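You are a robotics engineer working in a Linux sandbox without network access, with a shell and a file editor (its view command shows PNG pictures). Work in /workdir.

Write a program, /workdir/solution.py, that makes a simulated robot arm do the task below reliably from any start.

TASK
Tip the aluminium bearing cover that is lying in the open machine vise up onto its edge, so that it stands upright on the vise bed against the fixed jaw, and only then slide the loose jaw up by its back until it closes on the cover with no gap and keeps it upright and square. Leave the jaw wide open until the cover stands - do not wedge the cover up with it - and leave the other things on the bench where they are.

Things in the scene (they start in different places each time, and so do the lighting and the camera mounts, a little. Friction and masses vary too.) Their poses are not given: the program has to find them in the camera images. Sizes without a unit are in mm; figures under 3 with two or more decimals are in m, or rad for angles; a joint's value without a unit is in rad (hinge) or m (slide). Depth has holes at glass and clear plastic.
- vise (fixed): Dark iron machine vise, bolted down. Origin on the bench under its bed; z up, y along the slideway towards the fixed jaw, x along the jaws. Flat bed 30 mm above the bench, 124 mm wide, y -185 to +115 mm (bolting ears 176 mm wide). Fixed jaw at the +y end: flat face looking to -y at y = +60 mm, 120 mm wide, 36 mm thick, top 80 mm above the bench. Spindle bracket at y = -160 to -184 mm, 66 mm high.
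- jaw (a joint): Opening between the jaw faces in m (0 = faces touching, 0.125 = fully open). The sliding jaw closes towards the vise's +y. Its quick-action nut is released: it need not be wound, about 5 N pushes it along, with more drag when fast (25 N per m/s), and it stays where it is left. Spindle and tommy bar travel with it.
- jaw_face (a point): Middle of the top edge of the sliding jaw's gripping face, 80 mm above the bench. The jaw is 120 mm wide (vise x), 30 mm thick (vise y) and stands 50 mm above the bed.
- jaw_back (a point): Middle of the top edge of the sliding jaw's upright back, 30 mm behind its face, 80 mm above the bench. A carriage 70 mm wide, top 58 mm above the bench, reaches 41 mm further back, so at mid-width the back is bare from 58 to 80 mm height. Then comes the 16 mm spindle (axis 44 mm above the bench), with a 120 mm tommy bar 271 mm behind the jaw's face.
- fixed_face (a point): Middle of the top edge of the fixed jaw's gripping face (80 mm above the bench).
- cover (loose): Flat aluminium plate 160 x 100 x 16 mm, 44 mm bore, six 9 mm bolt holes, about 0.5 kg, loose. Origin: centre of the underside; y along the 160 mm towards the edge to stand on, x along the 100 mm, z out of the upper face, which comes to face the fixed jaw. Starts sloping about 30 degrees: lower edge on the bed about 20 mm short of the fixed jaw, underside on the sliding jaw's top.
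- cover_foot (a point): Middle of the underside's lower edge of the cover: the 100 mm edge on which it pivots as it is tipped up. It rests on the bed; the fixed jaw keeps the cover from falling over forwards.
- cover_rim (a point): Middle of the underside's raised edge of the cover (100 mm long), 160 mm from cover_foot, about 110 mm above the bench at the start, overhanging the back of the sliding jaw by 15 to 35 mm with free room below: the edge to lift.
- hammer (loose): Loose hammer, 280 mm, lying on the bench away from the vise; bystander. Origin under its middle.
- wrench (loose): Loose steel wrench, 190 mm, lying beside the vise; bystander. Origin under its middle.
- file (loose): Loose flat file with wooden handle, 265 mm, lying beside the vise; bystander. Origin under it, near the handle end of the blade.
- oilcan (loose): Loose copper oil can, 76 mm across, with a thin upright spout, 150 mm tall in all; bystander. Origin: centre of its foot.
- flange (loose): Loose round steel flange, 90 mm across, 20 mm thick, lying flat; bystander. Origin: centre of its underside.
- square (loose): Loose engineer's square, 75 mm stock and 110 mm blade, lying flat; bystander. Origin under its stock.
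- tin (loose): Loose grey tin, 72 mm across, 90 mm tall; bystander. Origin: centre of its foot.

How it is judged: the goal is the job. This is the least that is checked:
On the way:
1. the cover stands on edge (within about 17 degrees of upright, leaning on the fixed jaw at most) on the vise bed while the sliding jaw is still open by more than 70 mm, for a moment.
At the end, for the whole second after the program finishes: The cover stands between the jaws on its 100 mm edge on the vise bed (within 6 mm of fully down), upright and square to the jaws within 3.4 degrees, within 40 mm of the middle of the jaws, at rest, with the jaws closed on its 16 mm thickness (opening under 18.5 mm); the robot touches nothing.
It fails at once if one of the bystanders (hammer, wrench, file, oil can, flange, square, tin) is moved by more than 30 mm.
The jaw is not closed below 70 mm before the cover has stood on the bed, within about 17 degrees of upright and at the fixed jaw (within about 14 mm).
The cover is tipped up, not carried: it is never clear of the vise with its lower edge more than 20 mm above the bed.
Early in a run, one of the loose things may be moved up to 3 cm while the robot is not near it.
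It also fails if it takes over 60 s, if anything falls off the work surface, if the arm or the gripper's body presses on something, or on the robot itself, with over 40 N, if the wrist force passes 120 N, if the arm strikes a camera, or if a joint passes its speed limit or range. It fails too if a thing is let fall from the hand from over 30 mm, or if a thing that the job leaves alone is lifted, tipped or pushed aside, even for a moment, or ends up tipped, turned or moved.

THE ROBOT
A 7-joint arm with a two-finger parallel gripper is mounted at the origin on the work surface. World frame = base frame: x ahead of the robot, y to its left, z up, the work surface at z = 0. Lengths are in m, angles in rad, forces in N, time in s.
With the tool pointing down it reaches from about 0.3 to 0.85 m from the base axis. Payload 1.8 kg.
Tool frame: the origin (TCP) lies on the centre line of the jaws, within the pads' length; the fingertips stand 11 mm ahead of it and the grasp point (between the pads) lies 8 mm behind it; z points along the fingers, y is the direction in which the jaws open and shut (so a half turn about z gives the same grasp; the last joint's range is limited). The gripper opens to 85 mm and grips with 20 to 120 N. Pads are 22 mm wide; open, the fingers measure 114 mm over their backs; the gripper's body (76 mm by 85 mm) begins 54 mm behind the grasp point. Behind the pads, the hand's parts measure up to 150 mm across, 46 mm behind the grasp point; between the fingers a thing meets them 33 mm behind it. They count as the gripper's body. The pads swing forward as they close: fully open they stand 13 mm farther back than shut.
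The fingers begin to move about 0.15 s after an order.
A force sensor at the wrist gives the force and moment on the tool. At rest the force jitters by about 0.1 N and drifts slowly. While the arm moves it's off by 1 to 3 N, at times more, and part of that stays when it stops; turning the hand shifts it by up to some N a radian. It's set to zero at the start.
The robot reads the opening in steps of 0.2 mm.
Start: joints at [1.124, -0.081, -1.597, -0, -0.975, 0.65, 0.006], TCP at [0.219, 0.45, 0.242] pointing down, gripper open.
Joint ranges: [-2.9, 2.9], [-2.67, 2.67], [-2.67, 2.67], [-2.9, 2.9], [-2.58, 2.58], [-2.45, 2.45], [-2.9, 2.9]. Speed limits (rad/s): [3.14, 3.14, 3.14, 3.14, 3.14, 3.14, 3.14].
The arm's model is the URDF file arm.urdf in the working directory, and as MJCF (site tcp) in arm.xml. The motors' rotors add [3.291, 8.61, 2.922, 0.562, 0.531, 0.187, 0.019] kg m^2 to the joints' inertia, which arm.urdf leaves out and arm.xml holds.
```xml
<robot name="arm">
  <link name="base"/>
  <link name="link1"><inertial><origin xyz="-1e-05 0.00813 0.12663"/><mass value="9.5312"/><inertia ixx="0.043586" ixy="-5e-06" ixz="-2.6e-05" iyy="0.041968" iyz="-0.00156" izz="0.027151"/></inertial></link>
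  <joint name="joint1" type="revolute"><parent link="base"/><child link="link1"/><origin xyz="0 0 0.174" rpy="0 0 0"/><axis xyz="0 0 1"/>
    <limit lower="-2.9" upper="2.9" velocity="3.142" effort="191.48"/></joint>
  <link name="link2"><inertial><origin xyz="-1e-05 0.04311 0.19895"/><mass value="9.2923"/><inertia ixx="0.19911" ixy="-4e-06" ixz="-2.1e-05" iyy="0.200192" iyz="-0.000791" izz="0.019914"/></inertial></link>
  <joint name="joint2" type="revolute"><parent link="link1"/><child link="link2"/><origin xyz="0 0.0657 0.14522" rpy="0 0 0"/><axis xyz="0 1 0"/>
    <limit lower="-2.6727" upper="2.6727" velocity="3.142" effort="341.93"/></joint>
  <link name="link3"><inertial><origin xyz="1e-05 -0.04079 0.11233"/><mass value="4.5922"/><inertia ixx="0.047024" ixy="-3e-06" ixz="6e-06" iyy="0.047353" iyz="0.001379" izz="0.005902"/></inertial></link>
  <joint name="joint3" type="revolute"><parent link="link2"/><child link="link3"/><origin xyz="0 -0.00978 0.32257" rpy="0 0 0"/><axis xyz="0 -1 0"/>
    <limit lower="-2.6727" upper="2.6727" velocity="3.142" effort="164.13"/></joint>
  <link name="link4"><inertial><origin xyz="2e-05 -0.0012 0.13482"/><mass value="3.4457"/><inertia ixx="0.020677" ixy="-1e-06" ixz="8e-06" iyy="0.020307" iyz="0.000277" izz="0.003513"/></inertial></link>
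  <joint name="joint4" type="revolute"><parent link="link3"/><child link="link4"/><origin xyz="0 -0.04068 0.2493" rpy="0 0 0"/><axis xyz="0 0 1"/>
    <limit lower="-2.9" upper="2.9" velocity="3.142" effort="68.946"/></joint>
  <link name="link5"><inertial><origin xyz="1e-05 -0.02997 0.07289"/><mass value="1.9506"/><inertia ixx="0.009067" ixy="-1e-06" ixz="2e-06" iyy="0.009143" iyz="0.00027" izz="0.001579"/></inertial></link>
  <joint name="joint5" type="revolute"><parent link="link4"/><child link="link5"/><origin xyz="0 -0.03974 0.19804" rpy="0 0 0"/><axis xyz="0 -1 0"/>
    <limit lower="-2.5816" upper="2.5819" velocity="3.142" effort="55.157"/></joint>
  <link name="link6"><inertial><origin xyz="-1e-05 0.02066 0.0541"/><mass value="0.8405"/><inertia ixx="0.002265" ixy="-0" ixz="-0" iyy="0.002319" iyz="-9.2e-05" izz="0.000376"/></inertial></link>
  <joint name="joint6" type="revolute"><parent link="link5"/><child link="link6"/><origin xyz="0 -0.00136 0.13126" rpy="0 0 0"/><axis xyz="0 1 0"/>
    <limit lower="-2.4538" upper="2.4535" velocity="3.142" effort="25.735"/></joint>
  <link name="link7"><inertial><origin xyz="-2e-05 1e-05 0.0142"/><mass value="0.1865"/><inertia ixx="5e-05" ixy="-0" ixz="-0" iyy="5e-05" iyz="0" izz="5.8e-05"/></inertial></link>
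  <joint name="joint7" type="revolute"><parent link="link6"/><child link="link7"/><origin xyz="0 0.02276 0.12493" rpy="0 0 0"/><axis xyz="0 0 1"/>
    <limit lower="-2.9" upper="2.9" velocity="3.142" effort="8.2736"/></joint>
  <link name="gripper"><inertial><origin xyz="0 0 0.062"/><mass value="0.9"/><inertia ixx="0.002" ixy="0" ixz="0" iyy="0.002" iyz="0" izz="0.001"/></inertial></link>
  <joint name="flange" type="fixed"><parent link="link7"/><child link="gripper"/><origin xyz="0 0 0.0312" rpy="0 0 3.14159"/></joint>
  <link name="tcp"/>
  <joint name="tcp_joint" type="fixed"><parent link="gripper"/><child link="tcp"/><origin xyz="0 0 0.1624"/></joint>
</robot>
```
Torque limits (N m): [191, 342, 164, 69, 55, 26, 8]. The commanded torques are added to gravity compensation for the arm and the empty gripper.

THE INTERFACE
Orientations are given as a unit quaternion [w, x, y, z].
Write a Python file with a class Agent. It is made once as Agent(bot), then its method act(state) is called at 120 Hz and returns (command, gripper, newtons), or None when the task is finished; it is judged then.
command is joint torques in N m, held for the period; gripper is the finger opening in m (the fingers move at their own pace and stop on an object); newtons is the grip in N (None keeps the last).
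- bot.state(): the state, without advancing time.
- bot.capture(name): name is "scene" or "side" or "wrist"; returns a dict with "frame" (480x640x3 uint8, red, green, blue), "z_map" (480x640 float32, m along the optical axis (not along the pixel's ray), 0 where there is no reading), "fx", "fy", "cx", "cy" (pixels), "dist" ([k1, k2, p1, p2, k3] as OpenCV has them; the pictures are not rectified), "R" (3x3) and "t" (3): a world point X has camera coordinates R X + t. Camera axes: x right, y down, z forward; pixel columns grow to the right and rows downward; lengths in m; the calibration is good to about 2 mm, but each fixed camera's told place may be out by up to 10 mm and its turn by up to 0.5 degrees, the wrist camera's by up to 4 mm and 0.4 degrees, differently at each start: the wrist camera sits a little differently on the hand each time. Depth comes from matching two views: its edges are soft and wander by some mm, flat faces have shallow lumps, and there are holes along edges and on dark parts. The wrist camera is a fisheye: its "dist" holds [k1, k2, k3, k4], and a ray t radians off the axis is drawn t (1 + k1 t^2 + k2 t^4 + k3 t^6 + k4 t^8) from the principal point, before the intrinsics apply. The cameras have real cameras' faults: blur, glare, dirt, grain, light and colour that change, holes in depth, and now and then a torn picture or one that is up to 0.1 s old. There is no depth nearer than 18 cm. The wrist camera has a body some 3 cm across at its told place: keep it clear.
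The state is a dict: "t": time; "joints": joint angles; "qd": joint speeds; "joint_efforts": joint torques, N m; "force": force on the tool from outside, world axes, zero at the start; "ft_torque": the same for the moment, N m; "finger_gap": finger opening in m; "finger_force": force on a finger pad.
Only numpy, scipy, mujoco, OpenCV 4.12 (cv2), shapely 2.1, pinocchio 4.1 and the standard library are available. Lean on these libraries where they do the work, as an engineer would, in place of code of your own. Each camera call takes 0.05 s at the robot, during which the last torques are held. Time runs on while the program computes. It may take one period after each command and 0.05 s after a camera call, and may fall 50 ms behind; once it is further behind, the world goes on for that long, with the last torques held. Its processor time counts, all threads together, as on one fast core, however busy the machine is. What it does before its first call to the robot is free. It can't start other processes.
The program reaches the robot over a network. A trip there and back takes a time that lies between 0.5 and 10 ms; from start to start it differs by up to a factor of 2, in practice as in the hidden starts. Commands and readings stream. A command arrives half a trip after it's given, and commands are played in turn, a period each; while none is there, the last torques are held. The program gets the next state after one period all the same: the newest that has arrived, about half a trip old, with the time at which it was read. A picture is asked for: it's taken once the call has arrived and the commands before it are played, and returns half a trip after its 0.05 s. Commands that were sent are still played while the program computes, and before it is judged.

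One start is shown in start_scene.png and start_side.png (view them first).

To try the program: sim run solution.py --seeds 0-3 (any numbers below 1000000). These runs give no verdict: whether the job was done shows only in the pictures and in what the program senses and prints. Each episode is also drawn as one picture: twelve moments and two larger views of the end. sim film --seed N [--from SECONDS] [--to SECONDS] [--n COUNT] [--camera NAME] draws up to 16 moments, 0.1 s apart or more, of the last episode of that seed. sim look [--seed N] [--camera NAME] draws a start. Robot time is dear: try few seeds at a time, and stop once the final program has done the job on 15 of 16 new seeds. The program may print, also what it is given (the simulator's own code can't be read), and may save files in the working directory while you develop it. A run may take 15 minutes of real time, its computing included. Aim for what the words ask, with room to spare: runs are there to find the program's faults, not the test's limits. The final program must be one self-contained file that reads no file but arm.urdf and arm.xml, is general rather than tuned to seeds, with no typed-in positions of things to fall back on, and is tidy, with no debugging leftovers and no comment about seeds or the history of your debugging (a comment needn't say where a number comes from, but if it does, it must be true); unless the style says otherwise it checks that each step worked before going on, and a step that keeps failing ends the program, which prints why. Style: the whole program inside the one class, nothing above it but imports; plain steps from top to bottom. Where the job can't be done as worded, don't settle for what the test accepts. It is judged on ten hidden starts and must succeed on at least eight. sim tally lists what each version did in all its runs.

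View /workdir/start_scene.png

View /workdir/start_side.png

```bash
cd /workdir; ls -la; cat arm.xml; sim --help; nproc; python -V
```

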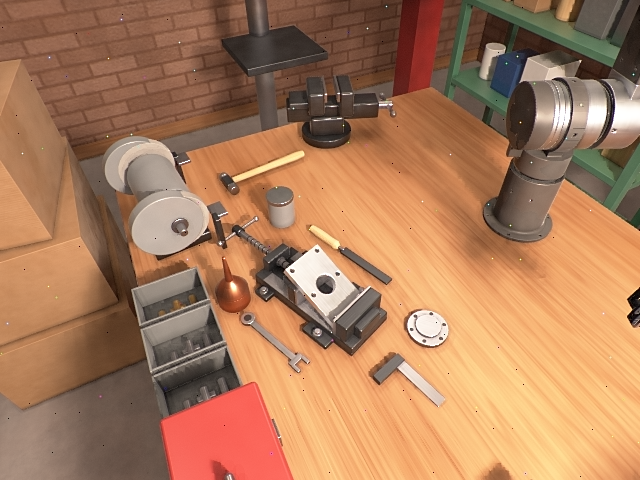

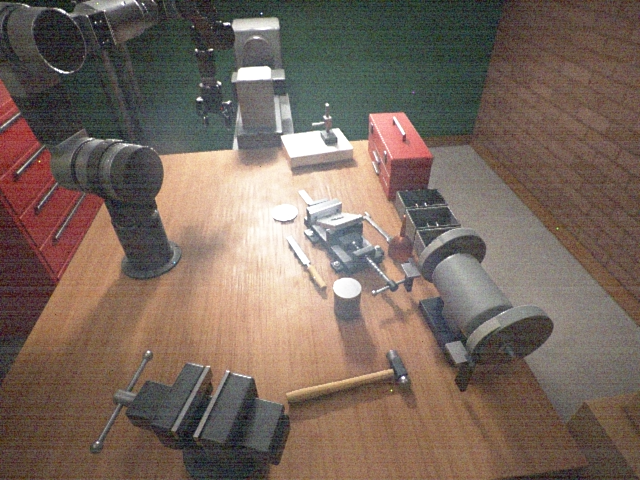

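```text
total 1064
drwxr-xr-x  3 agent agent   4096 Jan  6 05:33 .
drwxr-xr-x 23 root  root    4096 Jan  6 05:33 ..
-rw-r--r--  1 agent agent   3495 Jan  1  1970 arm.urdf
-rw-r--r--  1 agent agent   2429 Jan  1  1970 arm.xml
drwxr-xr-x  2 agent agent   4096 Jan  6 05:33 pics
-rw-r--r--  1 agent agent 456953 Jan  1  1970 start_scene.png
-rw-r--r--  1 agent agent 607414 Jan  1  1970 start_side.png
<mujoco model="arm">
  <compiler angle="radian" eulerseq="XYZ"/>
  <worldbody>
    <body name="link1" pos="0 0 0.174" euler="0 0 0">
      <joint name="joint1" axis="0 0 1" range="-2.9 2.9" armature="3.29"/>
      <inertial pos="-1e-05 0.00813 0.12663" mass="9.5312" fullinertia="0.043586 0.041968 0.027151 -5e-06 -2.6e-05 -0.00156"/>
      <body name="link2" pos="0 0.0657 0.14522" euler="0 0 0">
        <joint name="joint2" axis="0 1 0" range="-2.6727 2.6727" armature="8.61"/>
        <inertial pos="-1e-05 0.04311 0.19895" mass="9.2923" fullinertia="0.19911 0.200192 0.019914 -4e-06 -2.1e-05 -0.000791"/>
        <body name="link3" pos="0 -0.00978 0.32257" euler="0 0 0">
          <joint name="joint3" axis="0 -1 0" range="-2.6727 2.6727" armature="2.92"/>
          <inertial pos="1e-05 -0.04079 0.11233" mass="4.5922" fullinertia="0.047024 0.047353 0.005902 -3e-06 6e-06 0.001379"/>
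          <body name="link4" pos="0 -0.04068 0.2493" euler="0 0 0">
            <joint name="joint4" axis="0 0 1" range="-2.9 2.9" armature="0.562"/>
            <inertial pos="2e-05 -0.0012 0.13482" mass="3.4457" fullinertia="0.020677 0.020307 0.003513 -1e-06 8e-06 0.000277"/>
            <body name="link5" pos="0 -0.03974 0.19804" euler="0 0 0">
              <joint name="joint5" axis="0 -1 0" range="-2.5816 2.5819" armature="0.531"/>
              <inertial pos="1e-05 -0.02997 0.07289" mass="1.9506" fullinertia="0.009067 0.009143 0.001579 -1e-06 2e-06 0.00027"/>
              <body name="link6" pos="0 -0.00136 0.13126" euler="0 0 0">
                <joint name="joint6" axis="0 1 0" range="-2.4538 2.4535" armature="0.187"/>
                <inertial pos="-1e-05 0.02066 0.0541" mass="0.8405" fullinertia="0.002265 0.002319 0.000376 -0 -0 -9.2e-05"/>
                <body name="link7" pos="0 0.02276 0.12493" euler="0 0 0">
                  <joint name="joint7" axis="0 0 1" range="-2.9 2.9" armature="0.0186"/>
                  <inertial pos="-2e-05 1e-05 0.0142" mass="0.1865" fullinertia="5e-05 5e-05 5.8e-05 -0 -0 0"/>
                  <body name="gripper" pos="0 0 0.0312" euler="0 0 3.14159">
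                    <inertial pos="0 0 0.062" mass="0.9" diaginertia="0.002 0.002 0.001"/>
                    <site name="tcp" pos="0 0 0.1624"/>
                  </body>
                </body>
              </body>
            </body>
          </body>
        </body>
      </body>
    </body>
  </worldbody>
</mujoco>usage: sim [-h] {run,look,film,tally} ...

positional arguments:
  {run,look,film,tally}

options:
  -h, --help            show this help message and exit
4
Python 3.13.15
```

```bash
cd /workdir; for c in run look film tally; do sim $c --help; done; ls pics; python -c "import matplotlib; print(matplotlib.__version__)"; pip list 2>/dev/null
```

```text
usage: sim run [-h] [--seeds SEEDS] [--film] program

positional arguments:
  program

options:
  -h, --help     show this help message and exit
  --seeds SEEDS
  --film
usage: sim look [-h] [--seed SEED] [--camera CAMERA]

options:
  -h, --help       show this help message and exit
  --seed SEED
  --camera CAMERA
usage: sim film [-h] [--seed SEED] [--from START] [--to STOP] [--n N]
                [--camera CAMERA]

options:
  -h, --help       show this help message and exit
  --seed SEED
  --from START
  --to STOP
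  --n N
  --camera CAMERA
usage: sim tally [-h] [program]

positional arguments:
  program

options:
  -h, --help  show this help message and exit
Traceback (most recent call last):
  File "<string>", line 1, in <module>
    import matplotlib; print(matplotlib.__version__)
    ^^^^^^^^^^^^^^^^^
ModuleNotFoundError: No module named 'matplotlib'
```

```bash
cd /workdir; for s in 1 2 3 4; do sim look --seed $s; done; sim look --seed 1 --camera wrist; ls pics
```

```text
picture: /workdir/pics/look_1.png
picture: /workdir/pics/look_2.png
picture: /workdir/pics/look_3.png
picture: /workdir/pics/look_4.png
picture: /workdir/pics/look_5.png
look_1.png
look_2.png
look_3.png
look_4.png
look_5.png
```

View /workdir/pics/look_1.png

View /workdir/pics/look_2.png

View /workdir/pics/look_3.png

View /workdir/pics/look_4.png

View /workdir/pics/look_5.png

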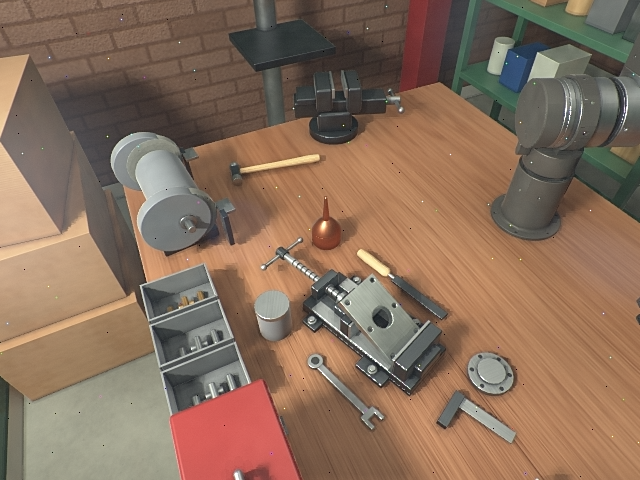

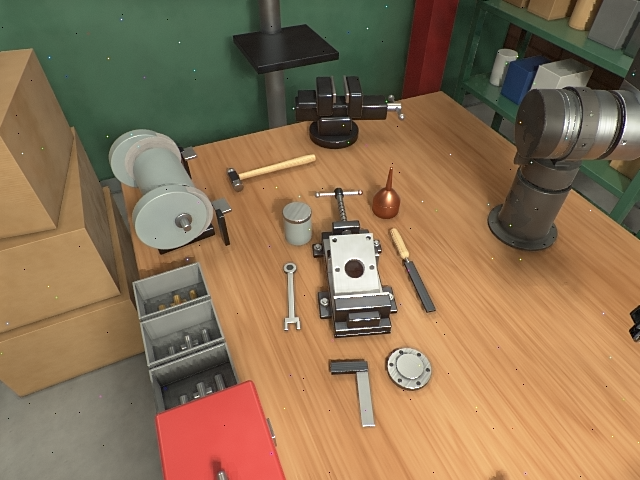

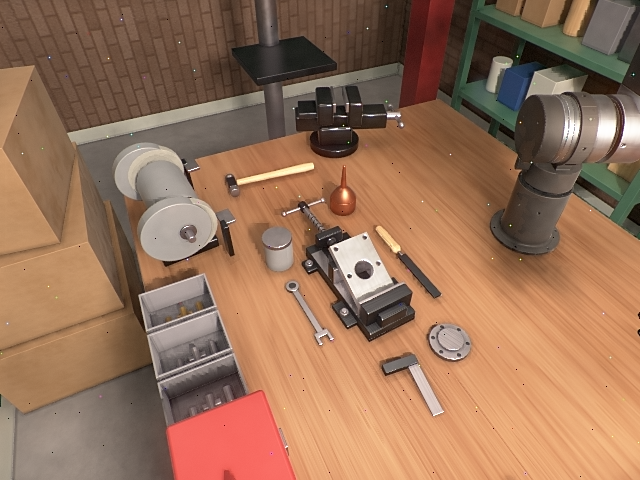

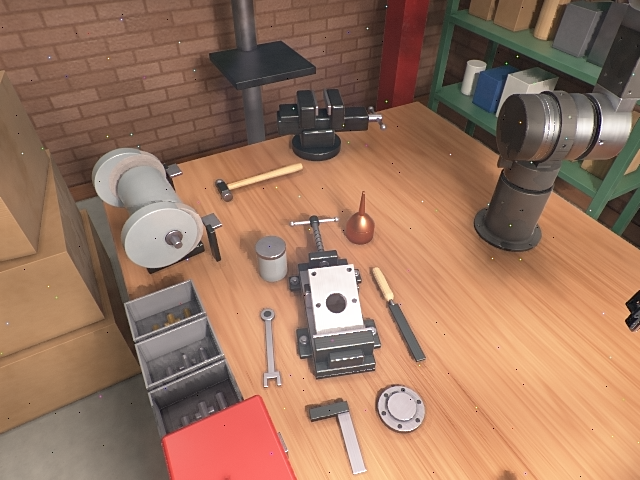

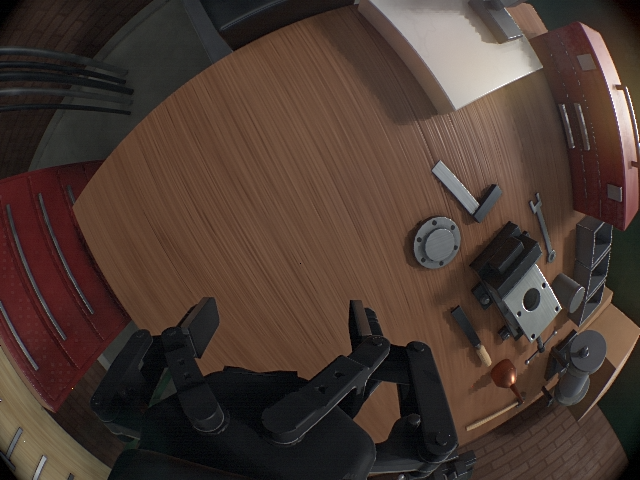

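```bash
mkdir -p /workdir/dev /workdir/data; cd /workdir; cat > dev/probe.py <<'E'
import numpy as np, mujoco, pickle, time
from scipy.spatial.transform import Rotation as Rot
class Agent:
    def __init__(s,bot):
        s.m=mujoco.MjModel.from_xml_path('arm.xml'); s.d=mujoco.MjData(s.m); s.m.opt.gravity[:]=0
        s.bot=bot; s.g=s.run(); s.log=[]; s.caps=[]
    def fk(s,q):
        s.d.qpos[:]=q; mujoco.mj_kinematics(s.m,s.d); mujoco.mj_comPos(s.m,s.d)
        J=np.zeros((6,7)); mujoco.mj_jacSite(s.m,s.d,J[:3],J[3:],0)
        return s.d.site_xpos[0].copy(), s.d.site_xmat[0].reshape(3,3).copy(), J
    def ik(s,p,R,q):
        q=q.copy()
        for i in range(200):
            a,B,J=s.fk(q); e=np.r_[p-a,Rot.from_matrix(R@B.T).as_rotvec()]
            dq=J.T@np.linalg.solve(J@J.T+1e-4*np.eye(6),e); q+=dq*min(1,.1/(np.abs(dq).max()+1e-9))
        return q
    def act(s,st):
        s.st=st
        return next(s.g,None)
    def tau(s,q,v,a):
        st=s.st; s.d.qpos[:]=st['joints']; s.d.qvel[:]=v; s.d.qacc[:]=a+300*(q-st['joints'])+30*(v-st['qd'])
        mujoco.mj_inverse(s.m,s.d); t=s.d.qfrc_inverse.copy()
        t[4:]+=np.array([60,60,20])*(q-st['joints'])[4:]+np.array([1,1,.3])*(v-st['qd'])[4:]
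        s.log.append(np.r_[st['t'],q,v,a,st['joints'],st['qd'],t,st['force'],st['ft_torque'],st['finger_gap'],st['joint_efforts']]); return t
    def mv(s,q1,T,g=.085):
        q0=s.q; t0=s.st['t']
        while s.st['t']-t0<T+.4:
            u=min(1,(s.st['t']-t0)/T); D=q1-q0
            yield s.tau(q0+D*(10*u**3-15*u**4+6*u**5),D*30*u*u*(1-u)**2/T,D*60*u*(1-u)*(1-2*u)/T/T),g,40
        s.q=q1
    def cap(s,n):
        c=s.bot.capture(n); c['name']=n; c['q']=np.array(s.st['joints']); c['time']=s.st['t']; s.caps.append(c)
    def run(s):
        s.q=np.array(s.st['joints']); p,R,_=s.fk(s.q); print(p,R, s.st)
        for n in ['scene','side','wrist','scene','side']:
            s.cap(n); yield np.zeros(7),.085,40
        for c in s.caps[:3]: print(c['name'],-c['R'].T@c['t'],c['fx'],c['dist'])
        c=s.caps[2]; print('cam in tool',R.T@(-c['R'].T@c['t']-p),R.T@c['R'].T)
        for P,g in [([.5,.05,.33],.085),([.55,-.05,.27],.04),([.55,.1,.27],0)]:
            yield from s.mv(s.ik(np.array(P),R,s.q),2,g)
            for k in range(2):
                s.cap('wrist'); yield np.zeros(7),g,40
        pickle.dump((s.caps,np.array(s.log)),open('data/p%d.pkl'%(time.time()*10%1e7),'wb'))
E
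sim run dev/probe.py --seeds 1-3; ls data
```

```text
seed 1: ran (9.16 s)
  peaks (forces smoothed over 0.04 s; joint_speed as a share of its limit): {'wrist_N': 1.6, 'joint_speed': 0.3}
  printed:
    [0.21533852 0.44387436 0.2324512 ] [[ 0.4373248   0.89924489 -0.01027871]
     [ 0.89906132 -0.43744372 -0.01821369]
     [-0.02087492 -0.00127589 -0.99978128]] {'t': 0.0, 'joints': array([ 1.12417927e+00, -7.55468392e-02, -1.61021024e+00,  1.40599021e-03,
           -9.77333207e-01,  6.50464236e-01,  6.19213166e-03]), 'qd': array([-0.00289893, -0.00015467,  0.00363196,  0.00280463,  0.00201623,
            0.00263702,  0.00147898]), 'joint_efforts': array([-3.12238551e-02, -3.24120993e+01,  3.79901040e+01, -1.68409950e+00,
            2.08810848e+00,  8.93086806e-02,  3.43573926e-02]), 'force': array([0., 0., 0.]), 'ft_torque': array([ 0.0031349 , -0.00717252,  0.00212206]), 'finger_force': 0.0, 'finger_gap': 0.085463}
    scene [0.86473861 0.53696838 0.82334124] 432.1133333333333 [-0.0562   0.06441  0.0006   0.00081 -0.02084]
    side [ 0.44165384 -0.9748903   0.82927369] 390.7 [-0.05513  0.06234 -0.00062  0.00087 -0.02063]
    wrist [0.27137756 0.51150508 0.36215096] 246.68800000000002 [-2.257e-02  2.700e-03 -1.720e-03 -2.000e-05]
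    cam in tool [ 0.08260396  0.0206427  -0.1314792 ] [[-8.82595447e-05 -9.46660488e-01 -3.22232699e-01]
     [ 9.99999675e-01 -3.41670982e-04  7.29866654e-04]
     [-8.01033485e-04 -3.22232530e-01  9.46660211e-01]]
seed 2: ran (9.16 s)
  peaks (forces smoothed over 0.04 s; joint_speed as a share of its limit): {'wrist_N': 1.61, 'joint_speed': 0.3}
  printed:
    [0.21531716 0.44387518 0.23245548] [[ 0.43731226  0.8992507  -0.01030378]
     [ 0.89906686 -0.43743172 -0.01822828]
     [-0.02089899 -0.00129234 -0.99978076]] {'t': 0.0, 'joints': array([ 1.12420444e+00, -7.55461992e-02, -1.61019822e+00,  1.42285843e-03,
           -9.77353550e-01,  6.50479237e-01,  6.20459278e-03]), 'qd': array([ 0.00207755,  0.00118952,  0.00201345, -0.002566  ,  0.00160033,
            0.000918  ,  0.00043757]), 'joint_efforts': array([-3.70060397e-02, -3.24469174e+01,  3.79334103e+01, -1.72966815e+00,
            2.06471045e+00,  7.73142349e-02, -6.07913085e-03]), 'force': array([0., 0., 0.]), 'ft_torque': array([ 0.00078951,  0.00411895, -0.00224333]), 'finger_force': 0.0, 'finger_gap': 0.085463}
    scene [0.85009661 0.54451287 0.81729417] 432.1133333333333 [-0.0562   0.06441  0.0006   0.00081 -0.02084]
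    side [ 0.42775961 -0.96151606  0.83810355] 390.7 [-0.05513  0.06234 -0.00062  0.00087 -0.02063]
    wrist [0.27137405 0.51149876 0.36215908] 246.68800000000002 [-2.257e-02  2.700e-03 -1.720e-03 -2.000e-05]
    cam in tool [ 0.08260181  0.02066087 -0.13148543] [[-1.01957292e-04 -9.46668247e-01 -3.22209900e-01]
     [ 9.99999661e-01 -3.59828553e-04  7.40762488e-04]
     [-8.17196648e-04 -3.22209716e-01  9.46667963e-01]]
seed 3: ran (9.16 s)
  peaks (forces smoothed over 0.04 s; joint_speed as a share of its limit): {'wrist_N': 1.61, 'joint_speed': 0.3}
  printed:
    [0.21533463 0.44388883 0.23245056] [[ 0.43733456  0.89924015 -0.01027843]
     [ 0.89905729 -0.43745342 -0.01817936]
     [-0.02084395 -0.00129044 -0.99978191]] {'t': 0.0, 'joints': array([ 1.12418630e+00, -7.55495636e-02, -1.61021689e+00,  1.42073353e-03,
           -9.77308042e-01,  6.50454383e-01,  6.21048881e-03]), 'qd': array([ 3.18977550e-04,  1.85443650e-03, -6.70378595e-04, -1.78158787e-03,
           -3.18784029e-05, -1.97012512e-03, -1.77640965e-06]), 'joint_efforts': array([ 1.50576225e-03, -3.24307187e+01,  3.79532147e+01, -1.76431050e+00,
            2.06372426e+00,  9.93314539e-02,  4.22741554e-02]), 'force': array([0., 0., 0.]), 'ft_torque': array([-0.00208641, -0.00290049, -0.00443536]), 'finger_force': 0.0, 'finger_gap': 0.085463}
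    scene [0.86840538 0.54520614 0.81826501] 432.1133333333333 [-0.0562   0.06441  0.0006   0.00081 -0.02084]
    side [ 0.44239185 -0.95756732  0.82765337] 390.7 [-0.05513  0.06234 -0.00062  0.00087 -0.02063]
    wrist [0.27137924 0.5115018  0.36214908] 246.68800000000002 [-2.257e-02  2.700e-03 -1.720e-03 -2.000e-05]
    cam in tool [ 0.08259475  0.02065267 -0.13147545] [[-7.77426032e-05 -9.46650505e-01 -3.22262030e-01]
     [ 9.99999664e-01 -3.36496903e-04  7.47225435e-04]
     [-8.15801510e-04 -3.22261864e-01  9.46650213e-01]]
seed 1 drawn, picture: /workdir/pics/film_3_1.png
seed 2 drawn, picture: /workdir/pics/film_3_2.png
seed 3 drawn, picture: /workdir/pics/film_3_3.png
3 run
p2137213.pkl
p2137221.pkl
p2137222.pkl
```

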